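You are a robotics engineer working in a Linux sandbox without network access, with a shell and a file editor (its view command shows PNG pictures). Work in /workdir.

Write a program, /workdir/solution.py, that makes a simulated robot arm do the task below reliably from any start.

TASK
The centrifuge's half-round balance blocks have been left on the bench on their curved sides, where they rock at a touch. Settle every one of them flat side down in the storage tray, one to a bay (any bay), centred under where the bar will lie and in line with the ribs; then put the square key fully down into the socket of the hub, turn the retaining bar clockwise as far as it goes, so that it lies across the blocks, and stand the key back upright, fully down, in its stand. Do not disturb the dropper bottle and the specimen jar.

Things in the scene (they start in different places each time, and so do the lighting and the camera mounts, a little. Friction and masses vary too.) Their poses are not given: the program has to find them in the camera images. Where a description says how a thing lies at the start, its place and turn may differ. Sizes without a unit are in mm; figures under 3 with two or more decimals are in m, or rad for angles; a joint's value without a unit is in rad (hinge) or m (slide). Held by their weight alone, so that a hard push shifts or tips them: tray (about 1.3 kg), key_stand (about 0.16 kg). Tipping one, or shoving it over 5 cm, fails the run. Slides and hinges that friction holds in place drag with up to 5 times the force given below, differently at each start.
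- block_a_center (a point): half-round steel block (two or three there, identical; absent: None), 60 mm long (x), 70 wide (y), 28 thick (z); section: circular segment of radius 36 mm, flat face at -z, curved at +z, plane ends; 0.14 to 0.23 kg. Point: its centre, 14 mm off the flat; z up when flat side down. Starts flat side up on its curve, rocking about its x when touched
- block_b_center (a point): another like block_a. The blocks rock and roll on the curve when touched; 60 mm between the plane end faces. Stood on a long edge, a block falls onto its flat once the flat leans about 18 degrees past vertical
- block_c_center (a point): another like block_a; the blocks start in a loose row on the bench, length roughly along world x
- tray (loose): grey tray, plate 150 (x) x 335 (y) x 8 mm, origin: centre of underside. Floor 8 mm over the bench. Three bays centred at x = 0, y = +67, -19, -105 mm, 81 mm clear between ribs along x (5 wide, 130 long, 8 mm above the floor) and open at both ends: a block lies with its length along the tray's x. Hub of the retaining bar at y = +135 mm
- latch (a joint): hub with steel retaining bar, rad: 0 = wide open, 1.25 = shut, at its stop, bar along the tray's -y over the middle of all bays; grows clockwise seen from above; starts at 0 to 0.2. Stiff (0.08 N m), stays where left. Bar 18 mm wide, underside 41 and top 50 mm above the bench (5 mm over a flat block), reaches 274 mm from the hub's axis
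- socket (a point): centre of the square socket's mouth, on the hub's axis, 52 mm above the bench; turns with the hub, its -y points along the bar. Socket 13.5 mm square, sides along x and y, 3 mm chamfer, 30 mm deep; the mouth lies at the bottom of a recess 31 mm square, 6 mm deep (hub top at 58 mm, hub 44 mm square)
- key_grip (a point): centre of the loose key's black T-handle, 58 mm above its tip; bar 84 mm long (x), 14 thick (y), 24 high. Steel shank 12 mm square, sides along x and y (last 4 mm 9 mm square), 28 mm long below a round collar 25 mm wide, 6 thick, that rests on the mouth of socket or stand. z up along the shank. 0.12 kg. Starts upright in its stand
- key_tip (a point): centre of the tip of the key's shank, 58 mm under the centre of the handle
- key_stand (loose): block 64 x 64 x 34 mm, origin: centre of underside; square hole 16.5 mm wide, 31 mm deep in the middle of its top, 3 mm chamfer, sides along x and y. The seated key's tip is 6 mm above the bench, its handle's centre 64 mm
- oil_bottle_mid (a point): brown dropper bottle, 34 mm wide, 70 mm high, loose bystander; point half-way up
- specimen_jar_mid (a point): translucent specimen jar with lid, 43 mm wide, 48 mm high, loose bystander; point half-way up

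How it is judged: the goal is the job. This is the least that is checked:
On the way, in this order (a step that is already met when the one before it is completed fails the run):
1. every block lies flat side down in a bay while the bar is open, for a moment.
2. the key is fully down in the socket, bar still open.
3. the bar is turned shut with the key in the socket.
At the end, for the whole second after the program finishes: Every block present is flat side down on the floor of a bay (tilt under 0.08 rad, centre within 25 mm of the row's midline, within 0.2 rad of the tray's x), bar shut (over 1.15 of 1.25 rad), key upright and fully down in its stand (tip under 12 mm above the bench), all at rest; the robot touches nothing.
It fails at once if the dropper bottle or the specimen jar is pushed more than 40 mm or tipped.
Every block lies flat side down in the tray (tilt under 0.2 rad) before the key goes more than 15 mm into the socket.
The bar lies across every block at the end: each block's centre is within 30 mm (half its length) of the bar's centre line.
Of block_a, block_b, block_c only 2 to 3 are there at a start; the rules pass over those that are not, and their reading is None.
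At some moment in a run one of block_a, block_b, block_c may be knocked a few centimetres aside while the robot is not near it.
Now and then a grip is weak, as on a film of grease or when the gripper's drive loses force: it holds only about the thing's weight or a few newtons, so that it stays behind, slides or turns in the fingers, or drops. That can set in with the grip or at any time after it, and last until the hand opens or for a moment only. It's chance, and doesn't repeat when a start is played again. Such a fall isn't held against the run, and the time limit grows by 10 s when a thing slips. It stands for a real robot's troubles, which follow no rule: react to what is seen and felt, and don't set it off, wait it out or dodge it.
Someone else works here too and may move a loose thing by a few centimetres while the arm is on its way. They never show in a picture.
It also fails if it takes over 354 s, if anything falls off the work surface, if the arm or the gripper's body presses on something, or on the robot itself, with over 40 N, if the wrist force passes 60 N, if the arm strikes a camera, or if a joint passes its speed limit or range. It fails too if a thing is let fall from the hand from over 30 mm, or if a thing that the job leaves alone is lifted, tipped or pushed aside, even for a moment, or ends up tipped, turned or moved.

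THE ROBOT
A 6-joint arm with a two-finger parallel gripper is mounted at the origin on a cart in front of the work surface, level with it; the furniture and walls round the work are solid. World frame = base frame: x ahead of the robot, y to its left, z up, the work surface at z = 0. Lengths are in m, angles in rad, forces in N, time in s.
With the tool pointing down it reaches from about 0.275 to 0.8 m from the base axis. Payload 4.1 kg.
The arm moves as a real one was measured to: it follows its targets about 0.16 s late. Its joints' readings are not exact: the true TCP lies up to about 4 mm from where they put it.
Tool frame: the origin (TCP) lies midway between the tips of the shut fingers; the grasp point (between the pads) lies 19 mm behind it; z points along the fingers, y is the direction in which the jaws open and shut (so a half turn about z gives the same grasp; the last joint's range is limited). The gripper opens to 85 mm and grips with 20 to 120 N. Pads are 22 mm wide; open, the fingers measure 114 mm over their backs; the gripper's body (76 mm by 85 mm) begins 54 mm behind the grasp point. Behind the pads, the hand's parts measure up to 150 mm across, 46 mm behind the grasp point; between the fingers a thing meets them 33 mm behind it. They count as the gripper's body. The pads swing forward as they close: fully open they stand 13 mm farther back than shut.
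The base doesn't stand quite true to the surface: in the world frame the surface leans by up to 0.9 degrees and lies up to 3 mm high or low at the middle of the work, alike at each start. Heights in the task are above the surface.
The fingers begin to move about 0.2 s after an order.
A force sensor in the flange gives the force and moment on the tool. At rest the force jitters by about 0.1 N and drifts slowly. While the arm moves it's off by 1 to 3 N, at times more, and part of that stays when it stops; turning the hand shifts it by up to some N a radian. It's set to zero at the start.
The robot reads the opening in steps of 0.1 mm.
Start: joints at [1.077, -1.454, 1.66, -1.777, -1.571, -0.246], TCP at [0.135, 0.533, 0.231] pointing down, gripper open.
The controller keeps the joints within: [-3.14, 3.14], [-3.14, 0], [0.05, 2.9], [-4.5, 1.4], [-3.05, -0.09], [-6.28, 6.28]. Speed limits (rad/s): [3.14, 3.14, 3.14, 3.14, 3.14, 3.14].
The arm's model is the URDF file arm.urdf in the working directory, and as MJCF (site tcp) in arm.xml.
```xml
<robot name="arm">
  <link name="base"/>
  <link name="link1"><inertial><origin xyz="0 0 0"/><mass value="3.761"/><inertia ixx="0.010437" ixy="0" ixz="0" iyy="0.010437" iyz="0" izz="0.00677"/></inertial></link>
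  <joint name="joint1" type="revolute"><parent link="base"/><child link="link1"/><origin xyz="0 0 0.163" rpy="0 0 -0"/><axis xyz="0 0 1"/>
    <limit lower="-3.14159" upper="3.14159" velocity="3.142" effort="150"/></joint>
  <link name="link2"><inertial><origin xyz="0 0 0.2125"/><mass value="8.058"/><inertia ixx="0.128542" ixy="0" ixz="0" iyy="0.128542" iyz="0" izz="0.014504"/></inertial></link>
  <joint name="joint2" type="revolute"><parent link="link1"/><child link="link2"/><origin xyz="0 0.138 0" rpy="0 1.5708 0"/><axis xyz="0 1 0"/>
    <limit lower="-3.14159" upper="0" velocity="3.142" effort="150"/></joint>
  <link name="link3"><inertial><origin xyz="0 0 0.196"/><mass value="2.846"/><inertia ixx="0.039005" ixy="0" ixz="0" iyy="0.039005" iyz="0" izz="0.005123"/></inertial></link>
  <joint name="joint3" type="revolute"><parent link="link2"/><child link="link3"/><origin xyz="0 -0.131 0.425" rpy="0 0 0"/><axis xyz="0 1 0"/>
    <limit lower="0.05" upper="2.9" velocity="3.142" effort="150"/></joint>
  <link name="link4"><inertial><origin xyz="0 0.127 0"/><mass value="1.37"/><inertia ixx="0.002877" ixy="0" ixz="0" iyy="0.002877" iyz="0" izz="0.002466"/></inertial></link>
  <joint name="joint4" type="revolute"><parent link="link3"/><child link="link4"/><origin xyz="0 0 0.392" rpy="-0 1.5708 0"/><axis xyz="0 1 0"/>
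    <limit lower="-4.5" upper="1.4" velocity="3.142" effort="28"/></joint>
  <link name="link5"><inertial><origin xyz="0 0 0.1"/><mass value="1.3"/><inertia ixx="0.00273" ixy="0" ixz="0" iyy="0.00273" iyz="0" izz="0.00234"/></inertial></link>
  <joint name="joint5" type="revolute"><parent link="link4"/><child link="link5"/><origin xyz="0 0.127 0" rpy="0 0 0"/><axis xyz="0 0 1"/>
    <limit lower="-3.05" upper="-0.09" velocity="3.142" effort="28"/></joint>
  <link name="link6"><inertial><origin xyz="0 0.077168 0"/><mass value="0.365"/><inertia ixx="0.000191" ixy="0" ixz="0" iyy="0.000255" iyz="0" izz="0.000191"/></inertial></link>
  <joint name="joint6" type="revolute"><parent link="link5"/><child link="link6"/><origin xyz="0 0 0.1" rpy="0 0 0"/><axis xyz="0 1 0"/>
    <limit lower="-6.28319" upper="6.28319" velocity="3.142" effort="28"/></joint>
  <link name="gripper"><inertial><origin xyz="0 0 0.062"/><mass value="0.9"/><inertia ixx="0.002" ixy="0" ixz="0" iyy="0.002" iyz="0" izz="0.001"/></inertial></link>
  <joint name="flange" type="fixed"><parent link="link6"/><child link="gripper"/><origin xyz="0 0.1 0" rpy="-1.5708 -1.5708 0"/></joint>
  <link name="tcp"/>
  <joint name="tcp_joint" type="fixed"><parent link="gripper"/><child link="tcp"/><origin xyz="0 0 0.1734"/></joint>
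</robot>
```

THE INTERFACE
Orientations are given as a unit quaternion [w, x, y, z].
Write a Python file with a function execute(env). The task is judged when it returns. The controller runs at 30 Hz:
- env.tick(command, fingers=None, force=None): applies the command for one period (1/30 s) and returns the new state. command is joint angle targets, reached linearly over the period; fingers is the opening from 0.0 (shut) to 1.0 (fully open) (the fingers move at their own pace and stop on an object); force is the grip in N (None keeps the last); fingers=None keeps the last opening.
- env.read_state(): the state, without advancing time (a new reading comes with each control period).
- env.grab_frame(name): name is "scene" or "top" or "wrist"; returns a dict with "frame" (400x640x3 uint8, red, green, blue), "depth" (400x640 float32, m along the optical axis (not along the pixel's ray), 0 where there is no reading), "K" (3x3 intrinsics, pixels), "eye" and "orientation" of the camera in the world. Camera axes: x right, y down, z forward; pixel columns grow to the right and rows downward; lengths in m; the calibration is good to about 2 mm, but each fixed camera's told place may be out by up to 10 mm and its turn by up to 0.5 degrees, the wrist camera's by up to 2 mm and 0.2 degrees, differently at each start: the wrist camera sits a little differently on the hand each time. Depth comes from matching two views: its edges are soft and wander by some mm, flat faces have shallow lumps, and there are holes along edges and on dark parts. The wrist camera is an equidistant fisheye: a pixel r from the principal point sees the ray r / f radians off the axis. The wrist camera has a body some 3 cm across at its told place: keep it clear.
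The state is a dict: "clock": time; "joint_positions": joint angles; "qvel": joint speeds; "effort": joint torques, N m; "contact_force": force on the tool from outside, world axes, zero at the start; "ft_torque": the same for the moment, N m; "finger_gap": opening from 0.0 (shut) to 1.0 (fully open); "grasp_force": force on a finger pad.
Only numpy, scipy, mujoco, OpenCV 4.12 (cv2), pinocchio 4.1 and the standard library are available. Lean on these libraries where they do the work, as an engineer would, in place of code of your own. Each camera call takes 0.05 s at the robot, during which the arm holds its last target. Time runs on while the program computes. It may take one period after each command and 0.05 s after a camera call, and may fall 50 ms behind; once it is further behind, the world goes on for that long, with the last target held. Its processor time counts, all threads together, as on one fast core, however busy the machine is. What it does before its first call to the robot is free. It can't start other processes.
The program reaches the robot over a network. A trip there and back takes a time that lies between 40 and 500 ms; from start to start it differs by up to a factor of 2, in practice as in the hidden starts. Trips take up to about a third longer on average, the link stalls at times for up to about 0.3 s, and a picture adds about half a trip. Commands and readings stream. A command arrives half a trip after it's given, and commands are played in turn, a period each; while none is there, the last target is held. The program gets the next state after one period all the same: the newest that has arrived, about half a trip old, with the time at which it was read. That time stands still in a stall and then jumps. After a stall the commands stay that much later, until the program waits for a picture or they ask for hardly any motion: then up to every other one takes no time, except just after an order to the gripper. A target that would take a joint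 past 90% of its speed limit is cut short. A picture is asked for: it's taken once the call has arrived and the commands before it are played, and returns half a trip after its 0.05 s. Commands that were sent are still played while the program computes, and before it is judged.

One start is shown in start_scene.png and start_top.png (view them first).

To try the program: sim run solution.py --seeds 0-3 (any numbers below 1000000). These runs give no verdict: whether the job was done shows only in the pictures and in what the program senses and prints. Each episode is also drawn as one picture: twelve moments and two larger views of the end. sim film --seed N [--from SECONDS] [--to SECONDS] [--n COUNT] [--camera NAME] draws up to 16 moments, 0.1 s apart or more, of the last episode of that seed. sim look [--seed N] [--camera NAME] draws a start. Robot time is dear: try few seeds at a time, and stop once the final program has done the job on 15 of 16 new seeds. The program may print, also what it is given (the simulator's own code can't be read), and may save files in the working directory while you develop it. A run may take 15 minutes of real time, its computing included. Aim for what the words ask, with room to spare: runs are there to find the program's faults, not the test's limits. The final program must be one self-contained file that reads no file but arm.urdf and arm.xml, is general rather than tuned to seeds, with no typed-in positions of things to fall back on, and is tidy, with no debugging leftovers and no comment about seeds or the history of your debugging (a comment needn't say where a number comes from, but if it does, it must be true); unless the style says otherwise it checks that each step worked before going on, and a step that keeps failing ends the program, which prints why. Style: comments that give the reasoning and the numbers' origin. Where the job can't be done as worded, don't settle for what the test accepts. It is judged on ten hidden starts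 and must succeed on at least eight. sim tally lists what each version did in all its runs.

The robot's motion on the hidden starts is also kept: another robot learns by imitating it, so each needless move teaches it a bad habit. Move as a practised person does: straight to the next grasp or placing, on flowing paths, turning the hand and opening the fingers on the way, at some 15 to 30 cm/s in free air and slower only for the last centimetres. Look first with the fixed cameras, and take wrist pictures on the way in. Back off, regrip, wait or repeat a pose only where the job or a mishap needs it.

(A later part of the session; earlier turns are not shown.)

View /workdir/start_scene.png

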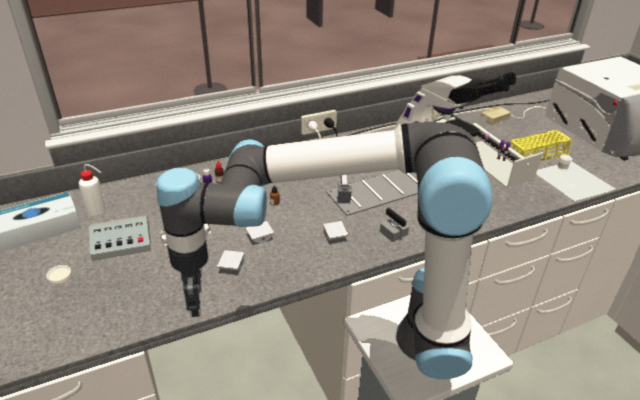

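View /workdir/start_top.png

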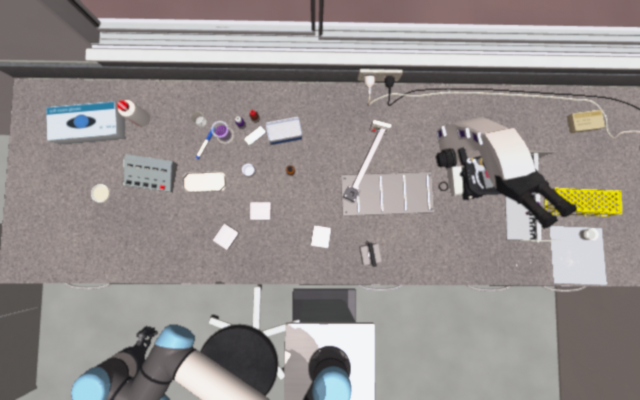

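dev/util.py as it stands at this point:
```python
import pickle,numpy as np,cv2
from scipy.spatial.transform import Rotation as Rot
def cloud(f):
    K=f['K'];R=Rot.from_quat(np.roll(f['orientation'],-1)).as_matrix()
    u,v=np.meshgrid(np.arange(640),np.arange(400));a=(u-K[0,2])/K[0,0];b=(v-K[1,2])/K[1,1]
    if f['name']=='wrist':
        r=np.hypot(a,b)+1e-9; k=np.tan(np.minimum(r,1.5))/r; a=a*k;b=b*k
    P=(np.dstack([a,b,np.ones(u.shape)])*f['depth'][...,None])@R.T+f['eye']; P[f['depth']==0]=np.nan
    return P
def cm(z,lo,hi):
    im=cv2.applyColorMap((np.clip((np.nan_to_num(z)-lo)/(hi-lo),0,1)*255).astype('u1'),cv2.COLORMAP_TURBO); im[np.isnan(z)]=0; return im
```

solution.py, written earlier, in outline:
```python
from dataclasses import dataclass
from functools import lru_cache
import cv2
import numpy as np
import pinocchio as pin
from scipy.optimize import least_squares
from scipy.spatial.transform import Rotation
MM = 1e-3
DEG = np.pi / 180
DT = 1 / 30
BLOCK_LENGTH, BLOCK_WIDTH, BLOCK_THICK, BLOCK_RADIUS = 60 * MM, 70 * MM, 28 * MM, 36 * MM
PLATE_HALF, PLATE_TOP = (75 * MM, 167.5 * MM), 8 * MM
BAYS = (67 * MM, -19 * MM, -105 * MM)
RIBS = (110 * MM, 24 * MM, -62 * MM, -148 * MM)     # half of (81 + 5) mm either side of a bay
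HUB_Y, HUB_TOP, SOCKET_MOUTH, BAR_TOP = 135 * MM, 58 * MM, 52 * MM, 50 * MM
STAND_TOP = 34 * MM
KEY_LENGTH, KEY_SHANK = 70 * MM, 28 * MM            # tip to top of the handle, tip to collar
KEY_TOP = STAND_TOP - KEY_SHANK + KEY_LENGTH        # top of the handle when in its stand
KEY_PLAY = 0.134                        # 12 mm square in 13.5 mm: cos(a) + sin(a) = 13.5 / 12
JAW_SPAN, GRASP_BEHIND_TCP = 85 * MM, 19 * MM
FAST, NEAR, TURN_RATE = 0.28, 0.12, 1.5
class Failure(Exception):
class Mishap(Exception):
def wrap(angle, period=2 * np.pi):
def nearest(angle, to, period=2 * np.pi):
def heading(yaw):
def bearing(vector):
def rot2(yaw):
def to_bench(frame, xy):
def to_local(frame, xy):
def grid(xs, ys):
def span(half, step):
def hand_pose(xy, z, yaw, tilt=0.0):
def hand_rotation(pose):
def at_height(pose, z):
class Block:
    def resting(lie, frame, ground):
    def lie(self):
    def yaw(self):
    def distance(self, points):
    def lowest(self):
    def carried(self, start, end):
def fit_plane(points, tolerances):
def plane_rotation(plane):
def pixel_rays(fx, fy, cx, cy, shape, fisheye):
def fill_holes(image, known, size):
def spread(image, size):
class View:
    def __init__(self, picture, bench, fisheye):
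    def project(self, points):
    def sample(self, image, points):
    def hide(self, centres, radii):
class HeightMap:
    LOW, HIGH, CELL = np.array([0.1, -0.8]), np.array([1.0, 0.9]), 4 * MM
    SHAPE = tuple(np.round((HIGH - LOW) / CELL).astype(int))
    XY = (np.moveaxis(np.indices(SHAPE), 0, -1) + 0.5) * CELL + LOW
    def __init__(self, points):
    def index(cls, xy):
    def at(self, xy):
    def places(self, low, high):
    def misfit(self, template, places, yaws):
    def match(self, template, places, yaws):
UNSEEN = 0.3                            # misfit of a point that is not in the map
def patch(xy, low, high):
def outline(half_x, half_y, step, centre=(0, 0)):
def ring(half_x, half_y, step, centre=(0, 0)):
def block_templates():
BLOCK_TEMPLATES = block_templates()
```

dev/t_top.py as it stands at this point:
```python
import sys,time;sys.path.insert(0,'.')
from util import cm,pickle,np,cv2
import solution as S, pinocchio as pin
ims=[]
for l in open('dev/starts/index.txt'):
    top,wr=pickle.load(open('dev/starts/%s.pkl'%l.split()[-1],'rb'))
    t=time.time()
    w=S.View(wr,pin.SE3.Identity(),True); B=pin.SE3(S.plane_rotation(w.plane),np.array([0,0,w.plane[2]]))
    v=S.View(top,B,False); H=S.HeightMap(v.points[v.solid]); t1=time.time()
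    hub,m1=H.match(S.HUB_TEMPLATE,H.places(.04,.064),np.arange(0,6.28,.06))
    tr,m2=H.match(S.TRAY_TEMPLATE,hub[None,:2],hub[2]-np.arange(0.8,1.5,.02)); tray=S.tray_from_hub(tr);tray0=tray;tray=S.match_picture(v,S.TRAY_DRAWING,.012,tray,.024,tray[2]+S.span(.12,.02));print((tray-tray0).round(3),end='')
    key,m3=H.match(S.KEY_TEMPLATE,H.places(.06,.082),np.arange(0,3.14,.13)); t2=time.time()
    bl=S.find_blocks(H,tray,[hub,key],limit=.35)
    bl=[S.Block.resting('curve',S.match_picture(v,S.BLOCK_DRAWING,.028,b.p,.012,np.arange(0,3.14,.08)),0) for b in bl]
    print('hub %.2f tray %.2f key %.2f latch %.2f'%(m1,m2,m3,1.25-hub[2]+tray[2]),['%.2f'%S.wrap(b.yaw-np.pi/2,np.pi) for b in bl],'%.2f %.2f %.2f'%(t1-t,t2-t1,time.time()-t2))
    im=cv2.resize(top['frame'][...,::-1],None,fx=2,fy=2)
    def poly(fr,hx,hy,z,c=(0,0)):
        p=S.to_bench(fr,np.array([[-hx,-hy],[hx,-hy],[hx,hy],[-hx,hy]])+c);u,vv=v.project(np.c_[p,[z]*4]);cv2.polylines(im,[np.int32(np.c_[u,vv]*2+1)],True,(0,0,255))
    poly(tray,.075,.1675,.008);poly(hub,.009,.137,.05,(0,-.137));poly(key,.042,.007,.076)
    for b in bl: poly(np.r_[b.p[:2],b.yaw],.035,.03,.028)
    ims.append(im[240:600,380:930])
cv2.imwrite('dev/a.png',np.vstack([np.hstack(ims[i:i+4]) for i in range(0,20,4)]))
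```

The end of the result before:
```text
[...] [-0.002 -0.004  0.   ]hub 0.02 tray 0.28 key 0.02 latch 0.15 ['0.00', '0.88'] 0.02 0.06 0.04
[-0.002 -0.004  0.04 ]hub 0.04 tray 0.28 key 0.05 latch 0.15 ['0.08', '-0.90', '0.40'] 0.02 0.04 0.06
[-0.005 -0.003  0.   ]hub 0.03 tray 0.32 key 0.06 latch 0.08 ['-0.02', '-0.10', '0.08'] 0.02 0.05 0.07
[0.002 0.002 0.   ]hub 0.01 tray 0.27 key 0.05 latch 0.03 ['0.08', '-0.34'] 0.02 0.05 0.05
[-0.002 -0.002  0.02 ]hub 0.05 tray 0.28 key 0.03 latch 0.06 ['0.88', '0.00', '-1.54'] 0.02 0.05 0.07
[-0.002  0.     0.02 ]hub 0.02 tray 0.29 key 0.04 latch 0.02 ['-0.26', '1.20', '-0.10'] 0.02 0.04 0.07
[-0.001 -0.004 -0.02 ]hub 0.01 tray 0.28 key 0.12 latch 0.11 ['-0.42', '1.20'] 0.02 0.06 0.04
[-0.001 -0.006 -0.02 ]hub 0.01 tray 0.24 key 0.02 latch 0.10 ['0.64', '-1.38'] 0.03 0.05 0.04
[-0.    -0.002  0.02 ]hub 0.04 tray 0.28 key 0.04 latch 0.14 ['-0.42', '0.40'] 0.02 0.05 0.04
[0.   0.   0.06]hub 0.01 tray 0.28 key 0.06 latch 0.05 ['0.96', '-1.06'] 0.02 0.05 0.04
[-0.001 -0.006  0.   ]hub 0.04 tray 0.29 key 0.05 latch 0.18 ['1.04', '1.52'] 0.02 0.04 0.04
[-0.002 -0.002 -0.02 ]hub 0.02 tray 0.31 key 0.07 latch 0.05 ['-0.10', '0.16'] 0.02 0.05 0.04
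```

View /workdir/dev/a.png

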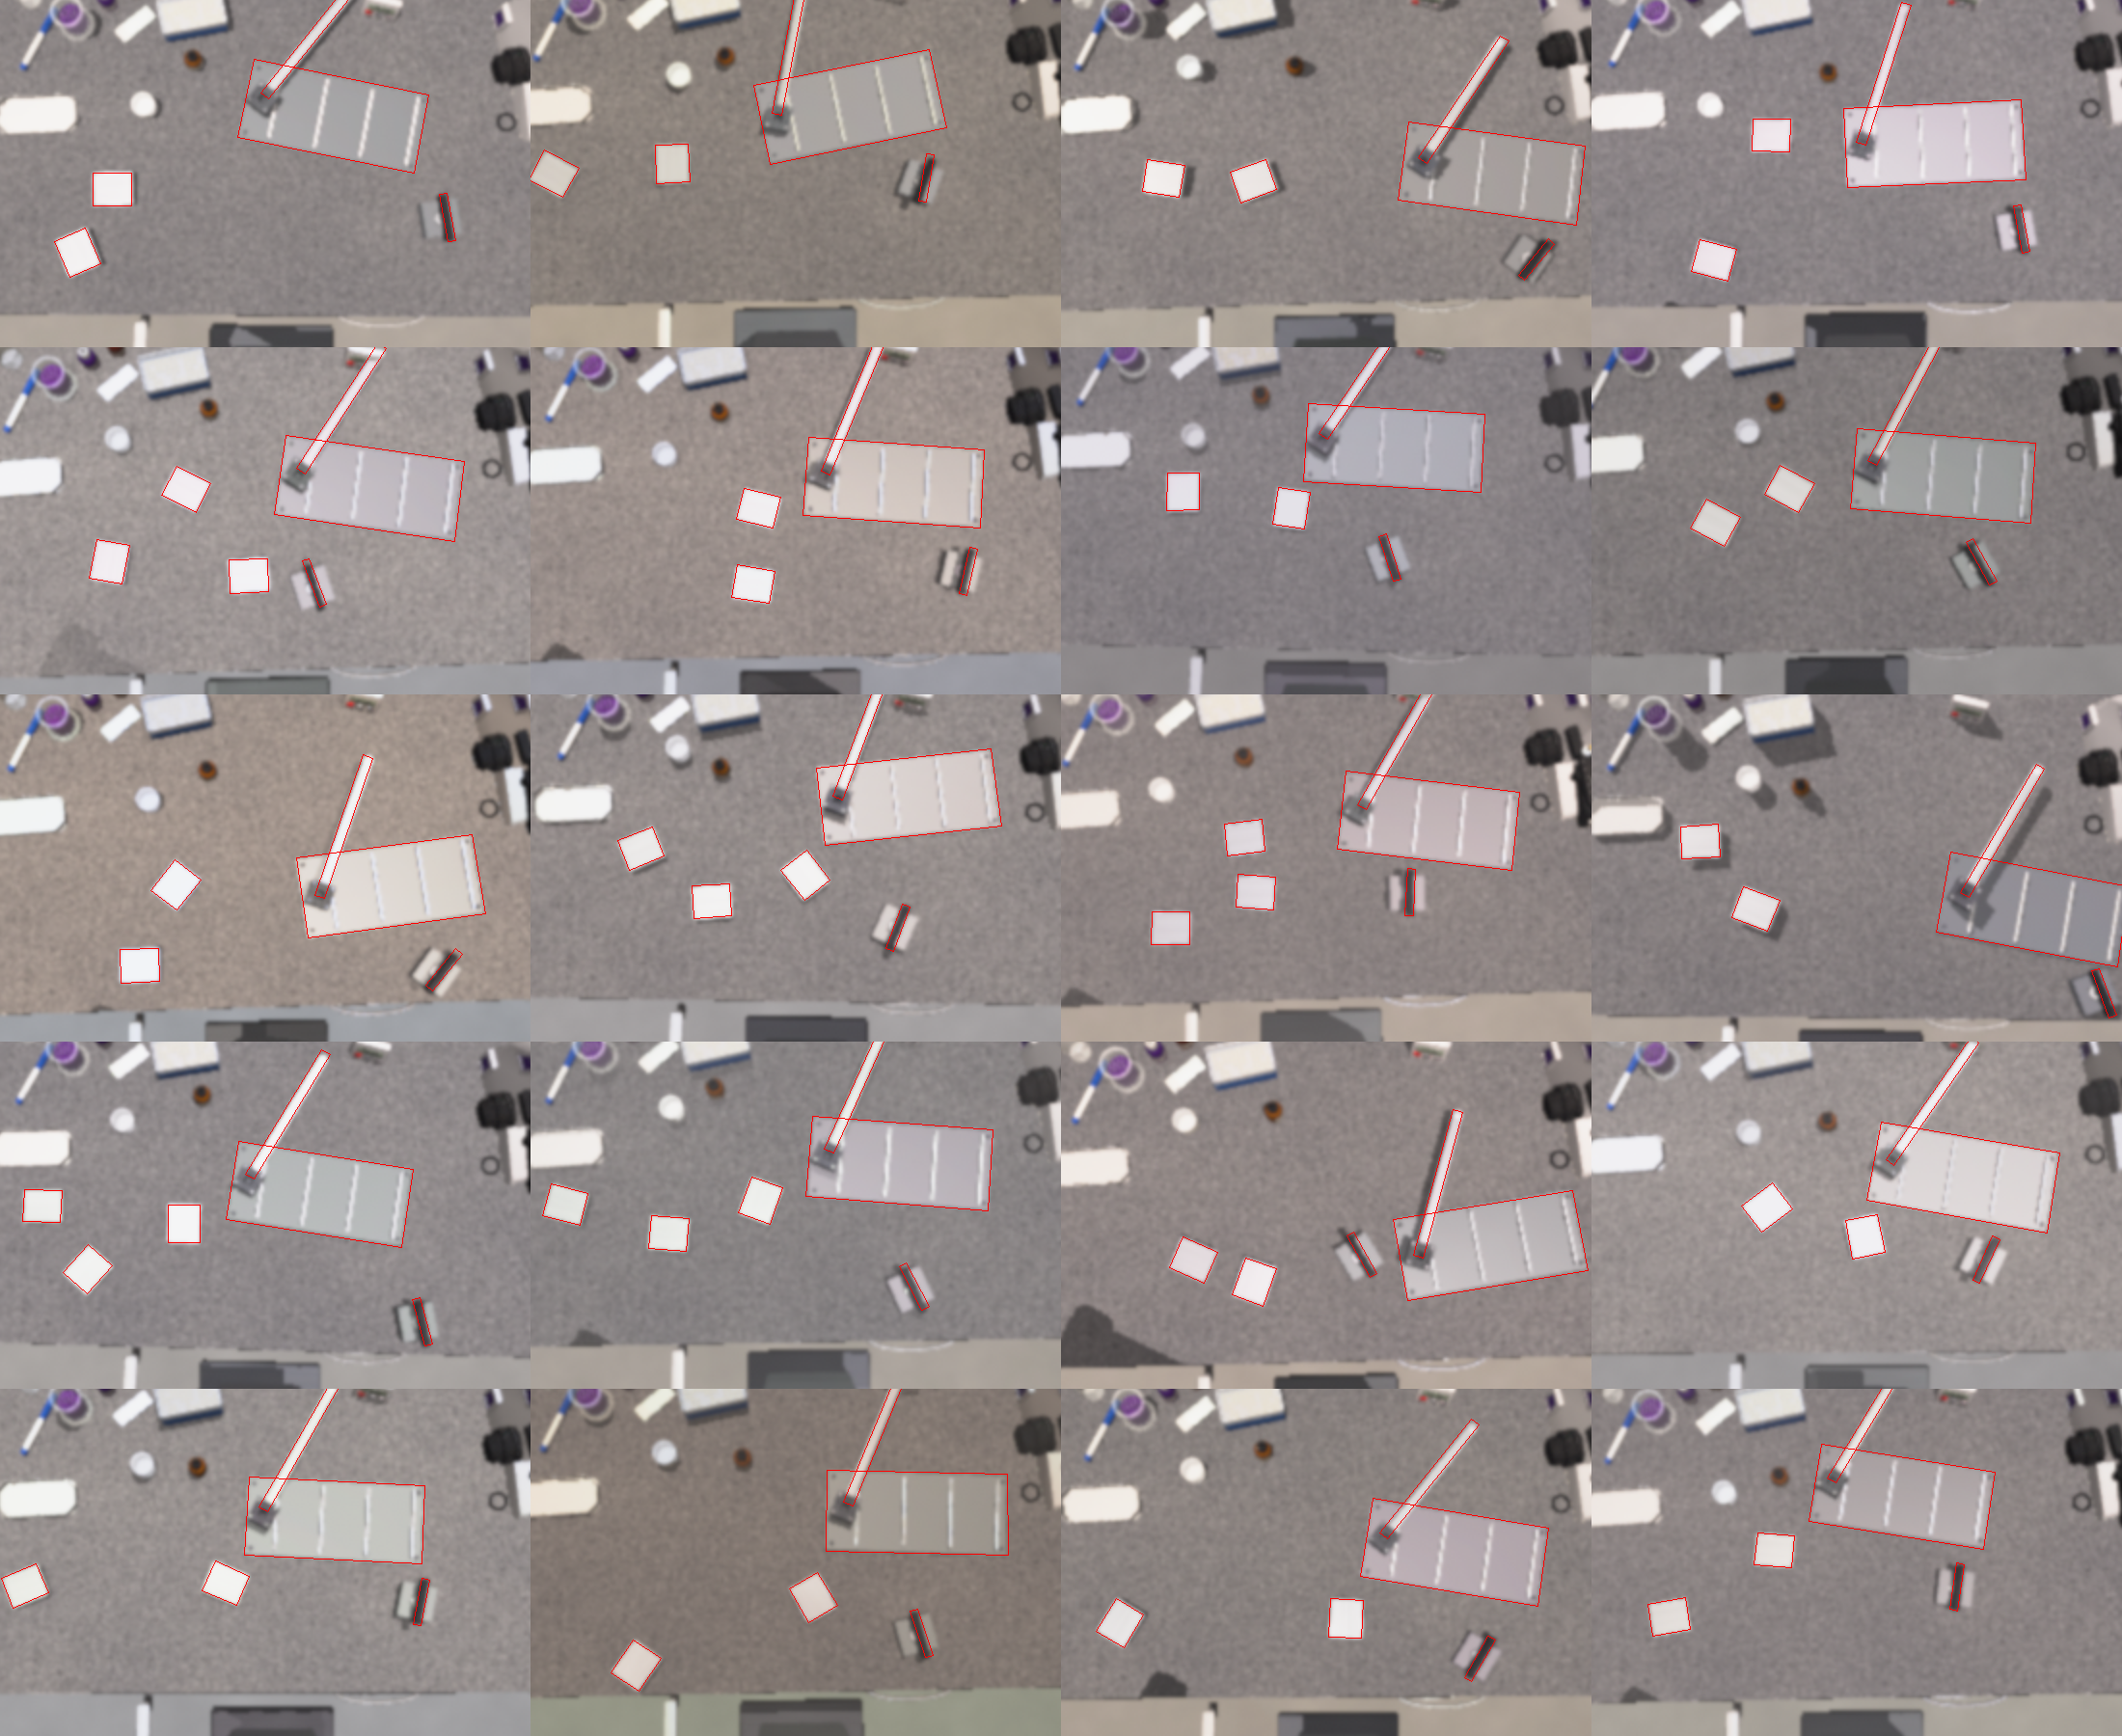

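```bash
cd /workdir; cat >> solution.py <<'E'


# ---------------------------------------------------------------------------- the arm

def spheres(*rows):
    return np.array(rows, float) * MM


# Spheres (x, y, z, radius) that cover the hand, in the tool's axes about the grasp point.
# The body's front is a ring of small ones, because its rim comes nearest to the bench.
HAND = spheres(*[(0, s * 47, z, 13) for s in (-1, 1) for z in (2, -18)],
               *[(0, s * y, -47, 19) for s in (-1, 1) for y in (25, 56)],
               *[(27 * np.cos(a), 31 * np.sin(a), -66, 12) for a in np.arange(8) * np.pi / 4],
               *[(0, 0, z, 43) for z in (-95, -130, -165)],
               (78, -8, -125, 22))      # the wrist camera, at its told place
# The same for links 1 to 6, in their joints' frames.  The sizes are a UR5e's, rounded up.
LINKS = [spheres((0, 0, -120, 80), (0, 0, -50, 70), (0, 0, 20, 65)),
         spheres((0, -20, 0, 70), *[(0, 0, z, 56) for z in range(70, 430, 70)], (0, -20, 425, 70)),
         spheres((0, 40, 0, 65), *[(0, 0, z, 44) for z in range(70, 400, 54)]),
         spheres((0, 0, 0, 55), (0, 60, 0, 45), (0, 127, -15, 48)),
         spheres((0, 0, 45, 45), (0, -15, 100, 48)),
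         spheres((0, 50, 0, 45))]
JOINT_LOW = np.array([-3.14, -3.14, 0.05, -4.5, -3.05, -6.28])
JOINT_HIGH = np.array([3.14, 0, 2.9, 1.4, -0.09, 6.28])
JOINT_SPEED = 2.3                       # rad/s; the controller cuts targets short at 2.83
RAMP = 0.45                             # s to get up to speed


def placed(balls, pose):
    """Spheres fixed to the hand, in the bench frame."""
    return np.c_[balls[:, :3] @ hand_rotation(pose).T + pose[:3], balls[:, 3]]


def path(start, legs, step=DT):
    """Poses, `step` s apart, through (pose, speed) legs.

    Each leg speeds up while the one before it slows down, which rounds the corners.
    """
    moves, end, last_ramp, here = [], 0.0, 0.0, start
    for pose, speed in legs:
        change = pose - here
        cruise = max(np.linalg.norm(change[:3]) / speed, np.hypot(*change[3:]) / TURN_RATE)
        if cruise < 1e-4:
            continue
        ramp = min(RAMP, np.sqrt(cruise * RAMP))
        cruise = max(cruise, ramp)
        begin = end - min(ramp, last_ramp)
        moves.append((change, begin, cruise, ramp))
        end, last_ramp, here = begin + cruise + ramp, ramp, pose

    def run_up(t, ramp):
        """Distance at unit speed, reached along a half cosine."""
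        u = np.clip(t, 0, ramp)
        return (u - ramp / np.pi * np.sin(np.pi * u / ramp)) / 2 + np.maximum(t - ramp, 0)

    times = np.arange(1, int(end / step) + 2) * step
    poses = np.tile(start, (len(times), 1))
    for change, begin, cruise, ramp in moves:
        t = times - begin
        poses += np.outer((run_up(t, ramp) - run_up(t - cruise, ramp)) / cruise, change)
    return poses


class Arm:
    """Kinematics in the bench frame."""

    def __init__(self):
        self.model = pin.buildModelFromUrdf("arm.urdf")
        tcp = self.model.frames[self.model.getFrameId("tcp")]
        back = pin.SE3(np.eye(3), np.array([0, 0, -GRASP_BEHIND_TCP]))
        self.frame = self.model.addFrame(
            pin.Frame("grasp", tcp.parentJoint, tcp.placement * back, pin.FrameType.OP_FRAME))
        self.data = self.model.createData()
        self.bench = pin.SE3.Identity()     # the bench frame in the base frame
        # The bench's height as the last wrist picture had it.  It takes up the height
        # errors of the joint readings near the place where the picture was taken.
        self.floor = 0.0

    def pose(self, q):
        pin.framesForwardKinematics(self.model, self.data, q)
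        hand = self.bench.actInv(self.data.oMf[self.frame])
        _, tilt, yaw = pin.rpy.matrixToRpy(hand.rotation)
        return hand_pose(hand.translation, hand.translation[2] - self.floor, yaw, tilt)

    def joints(self, poses, q):
        """Joint angles along the poses, from q on; None if out of reach or of the joints' range."""
        result = []
        for pose in poses:
            goal = self.bench * pin.SE3(hand_rotation(pose), pose[:3] + (0, 0, self.floor))
            for _ in range(25):
                jacobian = pin.computeFrameJacobian(self.model, self.data, q, self.frame)
                hand = pin.updateFramePlacement(self.model, self.data, self.frame)
                error = pin.log6(hand.actInv(goal)).vector
                step = np.linalg.solve(jacobian.T @ jacobian + 1e-7 * np.eye(6), jacobian.T @ error)
                size = np.abs(step).max()
                q = q + step * min(1, 0.3 / (size + 1e-9))
                if size < 2e-3:             # Newton's method leaves about the square of this
                    break
            else:
                return None
            result.append(q)
        result = np.array(result)
        return result if np.all((result > JOINT_LOW + 0.04) & (result < JOINT_HIGH - 0.04)) else None

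    def links(self, q):
        """The links' spheres, one array for each link."""
        pin.forwardKinematics(self.model, self.data, q)
        frames = [self.bench.actInv(self.data.oMi[i + 1]) for i in range(6)]
        return [np.c_[balls[:, :3] @ frame.rotation.T + frame.translation, balls[:, 3]]
                for balls, frame in zip(LINKS, frames)]


def gap_between(a, b):
    return np.min(np.linalg.norm(a[:, None, :3] - b[:, :3], axis=-1) - a[:, None, 3] - b[:, 3])


class Obstacles:
    """Distances to whatever stands on the bench, taken as solid from its top down."""
    LEVELS = np.array([13, 20, 27, 33, 40, 50, 60, 70, 80, 100, 130, 170, 220, 300, 450]) * MM

    def __init__(self, height):
        # For each layer, the distance across to the nearest cell that reaches into it.
        self.across = np.stack([cv2.distanceTransform((~(height > level)).astype(np.uint8), cv2.DIST_L2, 3)
                                for level in self.LEVELS[:-1]], -1).reshape(height.size, -1)

    def clearance(self, balls):
        across = np.minimum(self.across[HeightMap.index(balls[..., :2])] * HeightMap.CELL, 1)
        above = np.maximum(balls[..., 2:3] - self.LEVELS[1:], 0)
        return np.sqrt(np.min(across ** 2 + above ** 2, -1)) - balls[..., 3]


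class Robot:
    """Motion, gripper and cameras."""

    def __init__(self, env, arm):
        self.env, self.arm = env, arm
        self.state = env.read_state()
        self.q = np.array(self.state["joint_positions"], float)
        self.holding = None                 # width of the thing in the fingers
        self.order = {}                     # for the gripper, sent with the next command
        # From the start the wrist camera sees a wide piece of bench, and it is the truest camera.
        plane = View(env.grab_frame("wrist"), arm.bench, True).plane
        arm.bench = pin.SE3(plane_rotation(plane), np.array([0, 0, plane[2]]))
        self.pose = arm.pose(self.q)
        # A pose has no roll, so the start's slight one is faded out during the first move.
        self.slack = self.q - arm.joints([self.pose], self.q)[0]

    @property
    def gap(self):
        return self.state["finger_gap"] * JAW_SPAN

    @property
    def force(self):
        return np.array(self.state["contact_force"], float)

    def tick(self):
        self.slack = self.slack * 0.9
        self.state = self.env.tick(self.q + self.slack, **self.order)
        self.order = {}

    def wait(self, seconds):
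        for _ in range(round(seconds / DT)):
            self.tick()

    def step_to(self, pose):
        q = self.arm.joints([pose], self.q)
        if q is None:
            raise Mishap("a pose is out of reach")
        self.pose, self.q = pose, q[0]
        self.tick()

    def dropped(self):
        return self.holding is not None and self.gap < self.holding - 6 * MM

    def move(self, *legs):
        """Follow the legs; brake along them if the hand hits something or loses its load."""
        poses = np.r_[[self.pose], path(self.pose, legs)]
        qs = self.arm.joints(poses, self.q)
        if qs is None:
            raise Mishap("a path is out of reach")
        pace = min(1, JOINT_SPEED * DT / (np.abs(np.diff(qs, axis=0)).max() + 1e-9))
        rest, trouble, at, last = self.force, None, 0.0, len(poses) - 1
        while at < last and pace > 0:
            at = min(at + pace, last)
            i = min(int(at), last - 1)
            self.pose, self.q = (a[i] + (at - i) * (a[i + 1] - a[i]) for a in (poses, qs))
            self.tick()
            if np.linalg.norm(self.force - rest) > 25:      # motion alone gives up to 5 N
                back = poses[max(i - 15, 0)]                # half a second, to undo the lag
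                for pose in path(self.pose, [(back, FAST)]):
                    self.step_to(pose)
                raise Mishap("the hand ran into something")
            if self.dropped():
                trouble = Mishap("the load slipped out of the fingers")
                pace -= 0.15
        if trouble:
            raise trouble

    def set_fingers(self, width, force=None):
        self.order = {"fingers": width / JAW_SPAN, "force": force}

    def grip(self, width, force):
        """Close on a thing of this width."""
        self.set_fingers(0, force)
        start, gaps = self.gap, []
        for _ in range(90):
            self.tick()
            gaps.append(self.gap)
            if gaps[-1] < start - 2 * MM and len(gaps) > 3 and gaps[-4] - gaps[-1] < 0.3 * MM and (
                    self.state["grasp_force"] > 1 or gaps[-1] < 2 * MM):
                break
        if abs(self.gap - width) > 4 * MM:
            raise Mishap(f"the fingers closed to {self.gap / MM:.0f} mm, not {width / MM:.0f} mm")
        self.holding = self.gap

    def release(self, width):
        """Open to this width, and return once the pads are clear."""
        start, self.holding = self.gap, None
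        self.set_fingers(width)
        for _ in range(60):
            self.tick()
            if self.gap > min(start + 4 * MM, width - 1 * MM):
                return
        raise Failure("the fingers do not open")

    def look(self):
        """A wrist view and its height map, without the hand and what it holds."""
        view = View(self.env.grab_frame("wrist"), self.arm.bench, True)
        self.pose = at_height(self.pose, self.pose[2] + self.arm.floor - view.floor)
        self.arm.floor = view.floor
        self.state = self.env.read_state()
        points = view.points[::2, ::2][view.solid[::2, ::2]]
        return view, HeightMap(points[(points[:, 2] < min(self.pose[2] - 25 * MM, 0.11)) & (points[:, 2] > -0.02)])

    def look_from_above(self):
        """A view from the top camera and its height map, without the arm."""
        view = View(self.env.grab_frame("top"), self.arm.bench, False)
        self.state = self.env.read_state()
        balls = np.concatenate(self.arm.links(self.q) + [placed(HAND, self.pose)])
        view.hide(balls[:, :3], balls[:, 3] + 25 * MM)      # the camera's error and soft edges
        return view, HeightMap(view.points[view.solid & (view.height > -0.03)])


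# ---------------------------------------------------------------------------- the job

BLOCK_GRIP, KEY_GRIP, TURNING_GRIP = 30, 30, 70     # N
HOVER = 0.11                            # height of the grasp point for a wrist picture
SAFE = 18 * MM                          # wanted clearance: the top camera's 10 mm and some more
TOP_GRASP = 3 * MM                      # above a block's centre: the pads clear the ground by 3 mm
KEY_GRASP = 8 * MM                      # below the handle's top: the pads clear the hub by 9 mm

# Tilts (at the pick, at the set-down) for turning a block over.  They add up to 124 degrees,
# which leans it 34 degrees, against the 18 at which it tips.  The limits come from the bench:
# at -64 the gripper's body clears it by 12 mm, and at +60 the camera by 20 mm.
SWINGS = np.array([(-64, 60), (52, -72), (46, -78)]) * DEG
RIGHTINGS = np.array([(-35, 35), (35, -35)]) * DEG  # for a block that has fallen on its end


@dataclass
class Flip:
    """The hand's poses for turning one block over."""
    block: Block
    look: np.ndarray
    pick: np.ndarray
    place: np.ndarray
    swing: np.ndarray
    landing: np.ndarray = None


def pick_pose(block, yaw, tilt):
    """The leaning grasp of a block that is not on its flat, with the yaw nearest to `yaw`."""
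    if block.lie == "end":
        # By its long edges, near the upper end.
        yaw = nearest(block.yaw + np.pi / 2, yaw, np.pi)
        return hand_pose(block.p - 12 * MM * block.R[:, 2], block.p[2] + 14 * MM, yaw, tilt)
    # By its end faces, 5 mm under the flat, and 13 mm towards the hand so that the near
    # edge stays 11 mm clear of the linkage between the fingers.
    yaw = nearest(block.yaw, yaw, np.pi)
    point = block.p - 9 * MM * block.R[:, 2] + 13 * MM * np.sign(tilt) * np.r_[heading(yaw), 0]
    return hand_pose(point, point[2], yaw, tilt)


def look_pose(pick):
    """On the way in to a leaning grasp, where the camera has the whole block in view."""
    return hand_pose(pick[:2] + 45 * MM * np.sign(pick[4]) * heading(pick[3]), HOVER, *pick[3:])


def place_pose(block, pick, xy, yaw, tilt):
    """Where the hand stands the block 1 mm over the bench."""
    pose = hand_pose(xy, 0, yaw, tilt)
    return at_height(pose, 1 * MM - block.carried(pick, pose).lowest())


def landing_of(place):
    """About where a block stood on its edge comes to lie: it falls towards the hand."""
    return place[..., :2] + 17 * MM * np.sign(place[..., 4:]) * heading(place[..., 3]).T


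def block_spheres(block, pose):
    """Spheres that cover a block held at this pose, in the tool's axes."""
    centres = grid([-14 * MM, 14 * MM], [-19 * MM, 19 * MM]) @ block.R[:, :2].T + block.p - 4 * MM * block.R[:, 2]
    return np.c_[(centres - pose[:3]) @ hand_rotation(pose), np.full(4, 24 * MM)]


NO_LOAD = np.zeros((0, 4))
KEY_SPHERES = spheres((0, 0, 52, 12), (0, 0, 30, 15), (32, 0, 4, 16), (-32, 0, 4, 16))


class Job:
    def __init__(self, env, arm):
        self.arm = arm
        self.robot = Robot(env, arm)
        view, self.map = self.robot.look_from_above()
        hub, misfit = self.map.match(HUB_TEMPLATE, self.map.places(40 * MM, 64 * MM), span(np.pi, 0.06))
        if misfit > 0.3:
            raise Failure("the tray's hub and bar are not to be seen")
        tray, _ = self.map.match(TRAY_TEMPLATE, hub[None, :2], hub[2] - 1.15 + span(0.3, 0.02))
        tray = tray_from_hub(tray)
        self.tray = match_picture(view, TRAY_DRAWING, 12 * MM, tray, 24 * MM, tray[2] + span(0.12, 0.02))
        self.bar_turn = hub[2] - self.tray[2]           # still to go until it is shut
        self.key, misfit = self.map.match(KEY_TEMPLATE, self.map.places(60 * MM, 82 * MM), span(np.pi / 2, 0.13))
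        if misfit > 0.3:
            raise Failure("the key is not to be seen in its stand")
        self.stand = self.key.copy()
        self.bays = {}                                  # bay's y: the block laid in it
        self.loose = self.loose_blocks(view)
        self.count = len(self.loose)
        if self.count not in (2, 3):
            raise Failure(f"{self.count} blocks seen, where there should be two or three")

    # ------------------------------------------------------------------ knowing the bench

    def others(self):
        return [hub_of(self.tray), self.stand]

    def loose_blocks(self, view):
        """The blocks in the map that have not been laid in a bay."""
        blocks = []
        for block in find_blocks(self.map, self.tray, self.others(), limit=0.33):
            if any(np.linalg.norm(block.p - laid.p) < 45 * MM for laid in self.bays.values()):
                continue
            if block.lie != "end":
                # From above a flat cannot be told from a curve; the wrist camera will tell.
                frame = match_picture(view, BLOCK_DRAWING, block.p[2] + BLOCK_THICK / 2, block.p,
                                      12 * MM, span(np.pi / 2, 0.08))
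                block = Block.resting("curve", frame, block.lowest())
            blocks.append(block)
        return blocks

    def paint(self, xy, radius, height):
        """Put down in the map what the robot itself has changed."""
        self.map.height[np.linalg.norm(HeightMap.XY - xy[:2], axis=-1) < radius] = height

    def height_without(self, block):
        """The map with this block taken out."""
        height = self.map.height.copy()
        cells = np.abs(HeightMap.XY - block.p[:2]).max(-1) < 70 * MM
        inside = np.abs(to_local(np.r_[block.p[:2], block.yaw], HeightMap.XY[cells])) < (50 * MM, 45 * MM)
        height[cells] = np.where(inside.all(1), 0, height[cells])
        return height

    def survey(self):
        """Bring the map up to date wherever the arm does not hide the bench."""
        view, seen = self.robot.look_from_above()
        self.map.height = np.where(np.isnan(seen.height), self.map.height, seen.height)
        return view, seen

    def see_block(self, view, heights, near):
        """The block nearest to a place, from a wrist view."""
        blocks = find_blocks(heights, self.tray, self.others(), near)
        if not blocks:
            raise Mishap("a block is not where it was expected")
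        block, share = fit_block(view, min(blocks, key=lambda b: np.linalg.norm(b.p[:2] - near[:2])))
        if share < 0.6:
            raise Mishap("a block's shape does not match")
        return block

    def see_tray(self, view, heights):
        frame, _ = heights.match(TRAY_TEMPLATE, around(hub_of(self.tray), 54 * MM, 6 * MM),
                                 self.tray[2] + span(0.2, 0.04))
        self.tray = trace(view, TRAY_EDGES, tray_from_hub(frame), "tray")

    # ------------------------------------------------------------------ getting about

    def room(self, poses, q, obstacles, load=NO_LOAD):
        """Clearance of each sphere at each pose, and the last joints; None if the arm cannot do it."""
        qs = self.arm.joints(poses, q)
        if qs is None:
            return None, None
        rows = []
        for pose, q in zip(poses, qs):
            links, hand = self.arm.links(q), placed(np.r_[HAND, load], pose)
            wrist = np.concatenate(links[3:])
            if min(gap_between(np.r_[hand, wrist], np.concatenate(links[:2])),
                   gap_between(hand, links[2]), np.min(wrist[:, 2] - wrist[:, 3])) < 10 * MM:
                return None, None
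            rows.append(np.concatenate([hand, wrist, links[2]]))
        return obstacles.clearance(np.array(rows)), qs[-1]

    def route(self, start, q, goal, obstacles, load=NO_LOAD, rise=0.0, descend=0.0):
        """The lowest way from start to goal that keeps clear: its legs, last joints and shortfall.

        It leaves upwards to the height `rise` and arrives from the height `descend`.
        """
        best = (None, None, np.inf)
        for cruise in (0, 0.11, 0.14, 0.18, 0.24):
            legs = [(at_height(start, max(start[2], rise, cruise)), FAST),
                    (at_height(goal, max(goal[2], descend, cruise)), FAST), (goal, NEAR)]
            room, last = self.room(np.r_[[start], path(start, legs, 0.2)], q, obstacles, load)
            if room is None:
                continue
            # No part needs more room on the way than it has at either end.
            shortfall = np.max(np.minimum(np.minimum(room[0], room[-1]) - 2 * MM, SAFE) - room)
            if shortfall < best[2] - 2 * MM:
                best = (legs, last, max(shortfall, 0))
            if shortfall < 2 * MM:
                break
        return best

    def go(self, goal, load=NO_LOAD, rise=0.0, descend=0.0):
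        robot = self.robot
        legs, _, _ = self.route(robot.pose, robot.q, goal, Obstacles(self.map.height), load, rise, descend)
        if legs is None:
            raise Mishap("there is no way to the next place")
        robot.move(*legs)

    # ------------------------------------------------------------------ blocks

    def free_bay(self):
        """The empty bay nearest to the hub, and so to the blocks."""
        return next(y for y in BAYS if y not in self.bays)

    def plan_flip(self, blocks):
        """The cheapest way to turn one of the blocks over.  Costs are in m of travel."""
        robot, picks = self.robot, []
        for block in blocks:
            height = self.height_without(block)
            obstacles = Obstacles(height)
            for swing in RIGHTINGS if block.lie == "end" else SWINGS:
                first = pick_pose(block, robot.pose[3], swing[0])
                for turn in (0, np.pi * np.sign(np.pi / 2 - first[3])):
                    pick = pick_pose(block, first[3] + turn, swing[0])
                    room = obstacles.clearance(np.array([placed(HAND, pick + u * (look_pose(pick) - pick))
                                                         for u in (0, 0.3, 0.6, 1)])).min()
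                    cost = (crowding(room) + 0.15 * abs(pick[3] - robot.pose[3]) + 0.1 * (abs(swing[1]) > 75 * DEG)
                            + 0.1 * (swing[0] > 0) + 0.5 * np.linalg.norm(look_pose(pick)[:2] - robot.pose[:2]))
                    picks.append((cost, block, pick, swing, height, obstacles))
        best = (np.inf, None)
        for cost, block, pick, swing, height, obstacles in sorted(picks, key=lambda item: item[0]):
            if cost >= best[0]:
                break
            look = look_pose(pick)
            room, q = self.room(np.r_[np.linspace(robot.pose, look, 6)[1:], [pick]], robot.q, obstacles)
            if room is None:
                continue
            more, place = self.plan_place(block, pick, q, swing[1], height, obstacles)
            cost += more + crowding(room[-2:, len(HAND):].min())
            if cost < best[0]:
                best = (cost, Flip(block, look, pick, place, swing))
        if best[1] is None:
            raise Failure("there is no room to turn a block over")
        best[1].cost = best[0]
        return best[1]

    def plan_place(self, block, pick, q, tilt, height, obstacles):
        """The free spot on the way to the tray at which to tip the block, and what it adds to the way."""
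        bay = to_bench(self.tray, (0, self.free_bay()))
        bare = (np.abs(cv2.blur(np.nan_to_num(height, nan=1), (3, 3))) < 9 * MM) & ~on_tray(self.tray, HeightMap.XY)
        free = cv2.distanceTransform(bare.astype(np.uint8), cv2.DIST_L2, 3).ravel() * HeightMap.CELL
        spots = around(block.p, 0.3, 0.025)
        reach = np.linalg.norm(spots, axis=1)
        spots = spots[(free[HeightMap.index(spots)] > 55 * MM) & (reach > 0.34) & (reach < 0.72)]
        way = np.linalg.norm(spots - pick[:2], axis=1)
        way = 1.1 * way + np.linalg.norm(spots - bay, axis=1) - np.linalg.norm(bay - pick[:2])
        options = []
        for yaw in pick[3] + span(np.pi / 2, np.pi / 8):
            pose = place_pose(block, pick, (0, 0), yaw, tilt)
            upright = hand_pose(landing_of(pose), BLOCK_THICK / 2 + TOP_GRASP, yaw)
            balls = np.r_[placed(HAND, pose), placed(HAND[:8], upright)]
            room = obstacles.clearance(balls + np.c_[spots, np.zeros((len(spots), 2))][:, None]).min(1)
            # The block reaches 46 mm from its centre, and may skid as it settles.
            room = np.minimum(room, free[HeightMap.index(spots + landing_of(pose))] - 60 * MM)
            turning = abs(yaw - pick[3]) + abs(wrap(yaw - self.tray[2] - np.pi / 2, np.pi))
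            cost = way + crowding(room) + 0.15 * turning + 0.01 * abs(yaw - pick[3])
            options += [(cost[i], pose + (*spots[i], 0, 0, 0)) for i in np.argsort(cost)[:40:4]]
        best = (np.inf, None)
        for cost, place in sorted(options, key=lambda item: item[0])[:25]:
            if cost >= best[0]:
                break
            room, _ = self.room(np.linspace(at_height(pick, HOVER), place, 6)[1:], q, obstacles)
            if room is not None:
                cost += crowding(room[:, len(HAND):].min())
                best = min(best, (cost, place), key=lambda item: item[0])
        return best

    def turn_over(self, flip, block):
        """From the look pose: grip the block, swing it over and let it settle.  Gives where."""
        robot = self.robot
        pick = pick_pose(block, flip.pick[3], flip.pick[4])
        place = place_pose(block, pick, flip.place, *flip.place[3:])
        self.map.height = self.height_without(flip.block)
        robot.move((pick, NEAR))
        robot.grip(BLOCK_WIDTH if block.lie == "end" else BLOCK_LENGTH, BLOCK_GRIP)
        self.go(place, block_spheres(block, pick), rise=pick[2] + 45 * MM, descend=place[2] + 30 * MM)
        robot.release(JAW_SPAN)
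        return landing_of(place)

    def lay_in_bay(self, block):
        """From above a block that lies on its flat: grip it and lay it in the next bay."""
        robot, bay = self.robot, self.free_bay()
        grasp = hand_pose(block.p, block.p[2] + TOP_GRASP, nearest(block.yaw, robot.pose[3], np.pi))
        self.map.height = self.height_without(block)
        robot.move((grasp, NEAR))
        robot.grip(BLOCK_LENGTH, BLOCK_GRIP)
        yaw = nearest(self.tray[2] + np.pi / 2, grasp[3], np.pi)
        self.go(hand_pose(to_bench(self.tray, (0, bay)), HOVER, yaw), block_spheres(block, grasp), rise=0.08)
        view, heights = robot.look()
        self.see_tray(view, heights)
        place = hand_pose(to_bench(self.tray, (0, bay)), PLATE_TOP + BLOCK_THICK / 2 + TOP_GRASP + 0.5 * MM,
                          nearest(self.tray[2] + np.pi / 2, yaw))
        robot.move((at_height(place, 0.07), NEAR), (place, NEAR))
        robot.release(78 * MM)
        view, heights = robot.look()
        laid, share = fit_block(view, block.carried(grasp, place))
        print("laid", to_local(self.tray, laid.p[:2]) - (0, bay), laid.p[2], wrap(laid.yaw - place[3], np.pi), share)
        self.bays[bay] = laid
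        self.paint(laid.p, 40 * MM, PLATE_TOP + BLOCK_THICK)

    def settle_one(self):
        robot = self.robot
        flip = self.plan_flip(self.loose)
        robot.set_fingers(JAW_SPAN)
        self.go(flip.look, rise=0.08)
        block = self.see_block(*robot.look(), flip.block.p)
        print("flip", flip.cost, flip.pick, flip.place, block.lie, block.p - flip.block.p, wrap(block.yaw - flip.block.yaw, np.pi), block.R[2])
        landing = self.turn_over(flip, block)
        self.go(hand_pose(landing, HOVER - 0.02, robot.pose[3]))
        block = self.see_block(*robot.look(), landing)
        print("landed", block.lie, block.p[:2] - landing, block.p[2], wrap(block.yaw - robot.pose[3], np.pi), block.R[2])
        if block.lie != "flat":
            raise Mishap("not turned")
        self.lay_in_bay(block)
        if len(self.bays) < self.count:
            self.loose = self.loose_blocks(self.survey()[0])

    # ------------------------------------------------------------------ the key

    def press_home(self, seat):
        robot = self.robot
        robot.move((at_height(seat, seat[2] + KEY_SHANK + 10 * MM), NEAR), (at_height(seat, seat[2] + KEY_SHANK + 2 * MM), NEAR))
        rest = robot.force
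        while robot.pose[2] > seat[2] - 2 * MM:
            push = robot.force - rest
            if push[2] > 6:
                break
            robot.step_to(at_height(robot.pose, robot.pose[2] - 0.012 * DT))
        robot.wait(0.5)
        print("pressed", robot.pose[2] - seat[2], robot.force - rest)

    def lock(self):
        robot = self.robot
        robot.set_fingers(55 * MM)
        yaw = nearest(self.key[2], bearing(self.key), np.pi)
        self.go(hand_pose(self.key, KEY_TOP + 50 * MM, yaw), rise=0.08)
        view, heights = robot.look()
        key, misfit = heights.match(KEY_TEMPLATE, around(self.key, 60 * MM, 5 * MM), yaw + span(0.6, 0.1))
        self.key = trace(view, handle_edges(KEY_TOP), key, "key")
        self.stand = trace(view, STAND_EDGES, self.key, "stand")
        print("key", misfit, key, self.key, self.stand)
        robot.move((hand_pose(self.key, KEY_TOP - KEY_GRASP, self.key[2]), NEAR))
        robot.grip(14 * MM, KEY_GRIP)
        yaw = nearest(self.tray[2] + self.bar_turn, robot.pose[3], np.pi / 2)
        self.go(hand_pose(hub_of(self.tray) - 20 * MM * heading(yaw), 0.15, yaw), KEY_SPHERES, rise=0.14)
        view, heights = robot.look()
        hub, misfit = heights.match(HUB_TEMPLATE, around(hub_of(self.tray), 50 * MM, 5 * MM), self.tray[2] + self.bar_turn + span(0.3, 0.05))
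        print("hub", misfit, hub, hub_of(self.tray))
        hub = trace(view, HUB_EDGES, hub, "hub")
        self.see_tray(view, heights)
        print("hub", hub, hub_of(self.tray), hub[2] - self.tray[2])
        seat = hand_pose(hub, SOCKET_MOUTH - KEY_SHANK + KEY_LENGTH - KEY_GRASP, nearest(hub[2], yaw, np.pi / 2))
        self.press_home(seat)
        robot.set_fingers(0, TURNING_GRIP)
        end = robot.pose - (0, 0, 0, hub[2] - self.tray[2] + KEY_PLAY, 0)
        robot.move((end + (0, 0, 0, 0.08, 0), NEAR))
        for _ in range(50):
            robot.step_to(robot.pose - (0, 0, 0, 0.08 * DT, 0))
        robot.wait(0.4)
        robot.move((robot.pose + (0, 0, 0, KEY_PLAY, 0), NEAR))
        robot.look()
        robot.set_fingers(0, KEY_GRIP)
        yaw = nearest(self.stand[2], robot.pose[3], np.pi / 2)
        self.go(hand_pose(self.stand[:2] - 20 * MM * heading(yaw), 0.14, yaw), KEY_SPHERES, rise=0.16)
        view, heights = robot.look()
        stand, misfit = heights.match(STAND_TEMPLATE, around(self.stand, 50 * MM, 5 * MM), self.stand[2] + span(0.6, 0.1))
        self.stand = trace(view, STAND_EDGES, stand, "stand")
        print("stand", misfit, stand, self.stand)
        self.press_home(hand_pose(self.stand, KEY_TOP - KEY_GRASP, nearest(self.stand[2], yaw, np.pi / 2)))
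        robot.release(50 * MM)
        robot.look()
        robot.move((at_height(robot.pose, 0.14), FAST))
        robot.look()
        self.survey()

    def run(self):
        while len(self.bays) < self.count:
            self.settle_one()
        self.lock()


def crowding(room):
    """The cost of a clearance: none from SAFE up, and worth any detour as it goes to zero."""
    return 1.5 * (np.maximum(SAFE - room, 0) / SAFE) ** 2


def execute(env):
    arm = Arm()
    try:
        Job(env, arm).run()
    except (Failure, Mishap) as reason:
        print(f"Stopped: {reason}.")
E
mkdir -p dev/runs; cat > dev/mk.sh <<'E'
#!/bin/bash
# solution + recorder -> dev/rec.py
cd /workdir; cat solution.py dev/recorder.py > dev/rec.py
E
chmod +x dev/mk.sh
cat > dev/recorder.py <<'E'

import pickle, traceback, builtins
np.set_printoptions(precision=4, suppress=True, linewidth=200)
_execute = execute
class _Env:
    def __init__(s, env): s.env=env; s.ticks=[]; s.frames=[]; s.t=0; s.events=[]
    def read_state(s):
        st=s.env.read_state(); s.events.append(('state',st)); return st
    def tick(s, q, fingers=None, force=None):
        st=s.env.tick(q, fingers=fingers, force=force); s.t=st['clock']; s.ticks.append((np.array(q),fingers,force,st)); s.events.append(('tick',st)); return st
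    def grab_frame(s, n):
        f=s.env.grab_frame(n); f['name']=n; f['t']=s.t; f['tick']=len(s.ticks); s.frames.append(f); s.events.append(('frame',f)); return f
def execute(env):
    global print
    e=_Env(env)
    print=lambda *a: builtins.print('%.1f'%e.t,*[round(float(x),4) if isinstance(x,(float,np.floating)) else x for x in a])
    try: _execute(e)
    except Exception: builtins.print(traceback.format_exc())
    finally:
        name='%.6f'%[f for f in e.frames if f['name']=='top'][0]['eye'][0]
        pickle.dump((e.frames,e.ticks,e.events),open('dev/runs/%s.pkl'%name,'wb')); builtins.print('rec',name)
E
cat > dev/t_plan.py <<'E'
import sys,time;sys.path.insert(0,'.')
from util import cm,pickle,np,cv2
import solution as S
np.set_printoptions(precision=3, suppress=True, linewidth=200)
class E:
    def __init__(s,fs): s.f={f['name']:f for f in fs}
    def read_state(s): return s.f['top']['state']
    def grab_frame(s,n): return s.f[n]
for k,l in enumerate(open('dev/starts/index.txt')):
    t=time.time();j=S.Job(E(pickle.load(open('dev/starts/%s.pkl'%l.split()[-1],'rb'))),S.Arm());print(k,'init %.2f'%(time.time()-t))
    r=j.robot
    while j.loose:
        t=time.time();f=j.plan_flip(j.loose);t1=time.time()
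        ob=S.Obstacles(j.map.height); legs,q,sh=j.route(r.pose,r.q,f.look,ob,rise=.08); t2=time.time()
        q=j.arm.joints([f.pick],q)[0]; j.map.height=j.height_without(f.block); ob=S.Obstacles(j.map.height)
        l2,q2,sh2=j.route(f.pick,q,f.place,ob,S.block_spheres(f.block,f.pick),f.pick[2]+.045,f.place[2]+.03)
        print('   cost %.2f'%f.cost,f.pick,f.place,'room %.3f %.3f'%tuple(ob.clearance(S.placed(S.HAND,p)).min() for p in(f.pick,f.place)),'cruise %.2f %.2f short %.3f %.3f'%(legs[0][0][2],l2[0][0][2],sh,sh2),'t %.2f %.2f'%(t1-t,t2-t1))
        j.loose=[b for b in j.loose if b is not f.block]; y=j.free_bay(); j.bays[y]=f.block
        p=S.hand_pose(S.to_bench(j.tray,(0,y)),.026,S.nearest(j.tray[2]+np.pi/2,f.place[3],np.pi)); r.q=j.arm.joints(np.linspace(f.place,p,10),q2)[-1]; r.pose=p
E
python3 dev/t_plan.py
```

```text
Traceback (most recent call last):
  File "/workdir/dev/t_plan.py", line 10, in <module>
    t=time.time();j=S.Job(E(pickle.load(open('dev/starts/%s.pkl'%l.split()[-1],'rb'))),S.Arm());print(k,'init %.2f'%(time.time()-t))
                    ~~~~~^^^^^^^^^^^^^^^^^^^^^^^^^^^^^^^^^^^^^^^^^^^^^^^^^^^^^^^^^^^^^^^^^^^^^^
  File "/workdir/solution.py", line 823, in __init__
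    self.robot = Robot(env, arm)
                 ~~~~~^^^^^^^^^^
  File "/workdir/solution.py", line 657, in __init__
    self.slack = self.q - arm.joints([self.pose], self.q)[0]
                          ~~~~~~~~~~~~~~~~~~~~~~~~~~~~~~~^^^
TypeError: 'NoneType' object is not subscriptable
```

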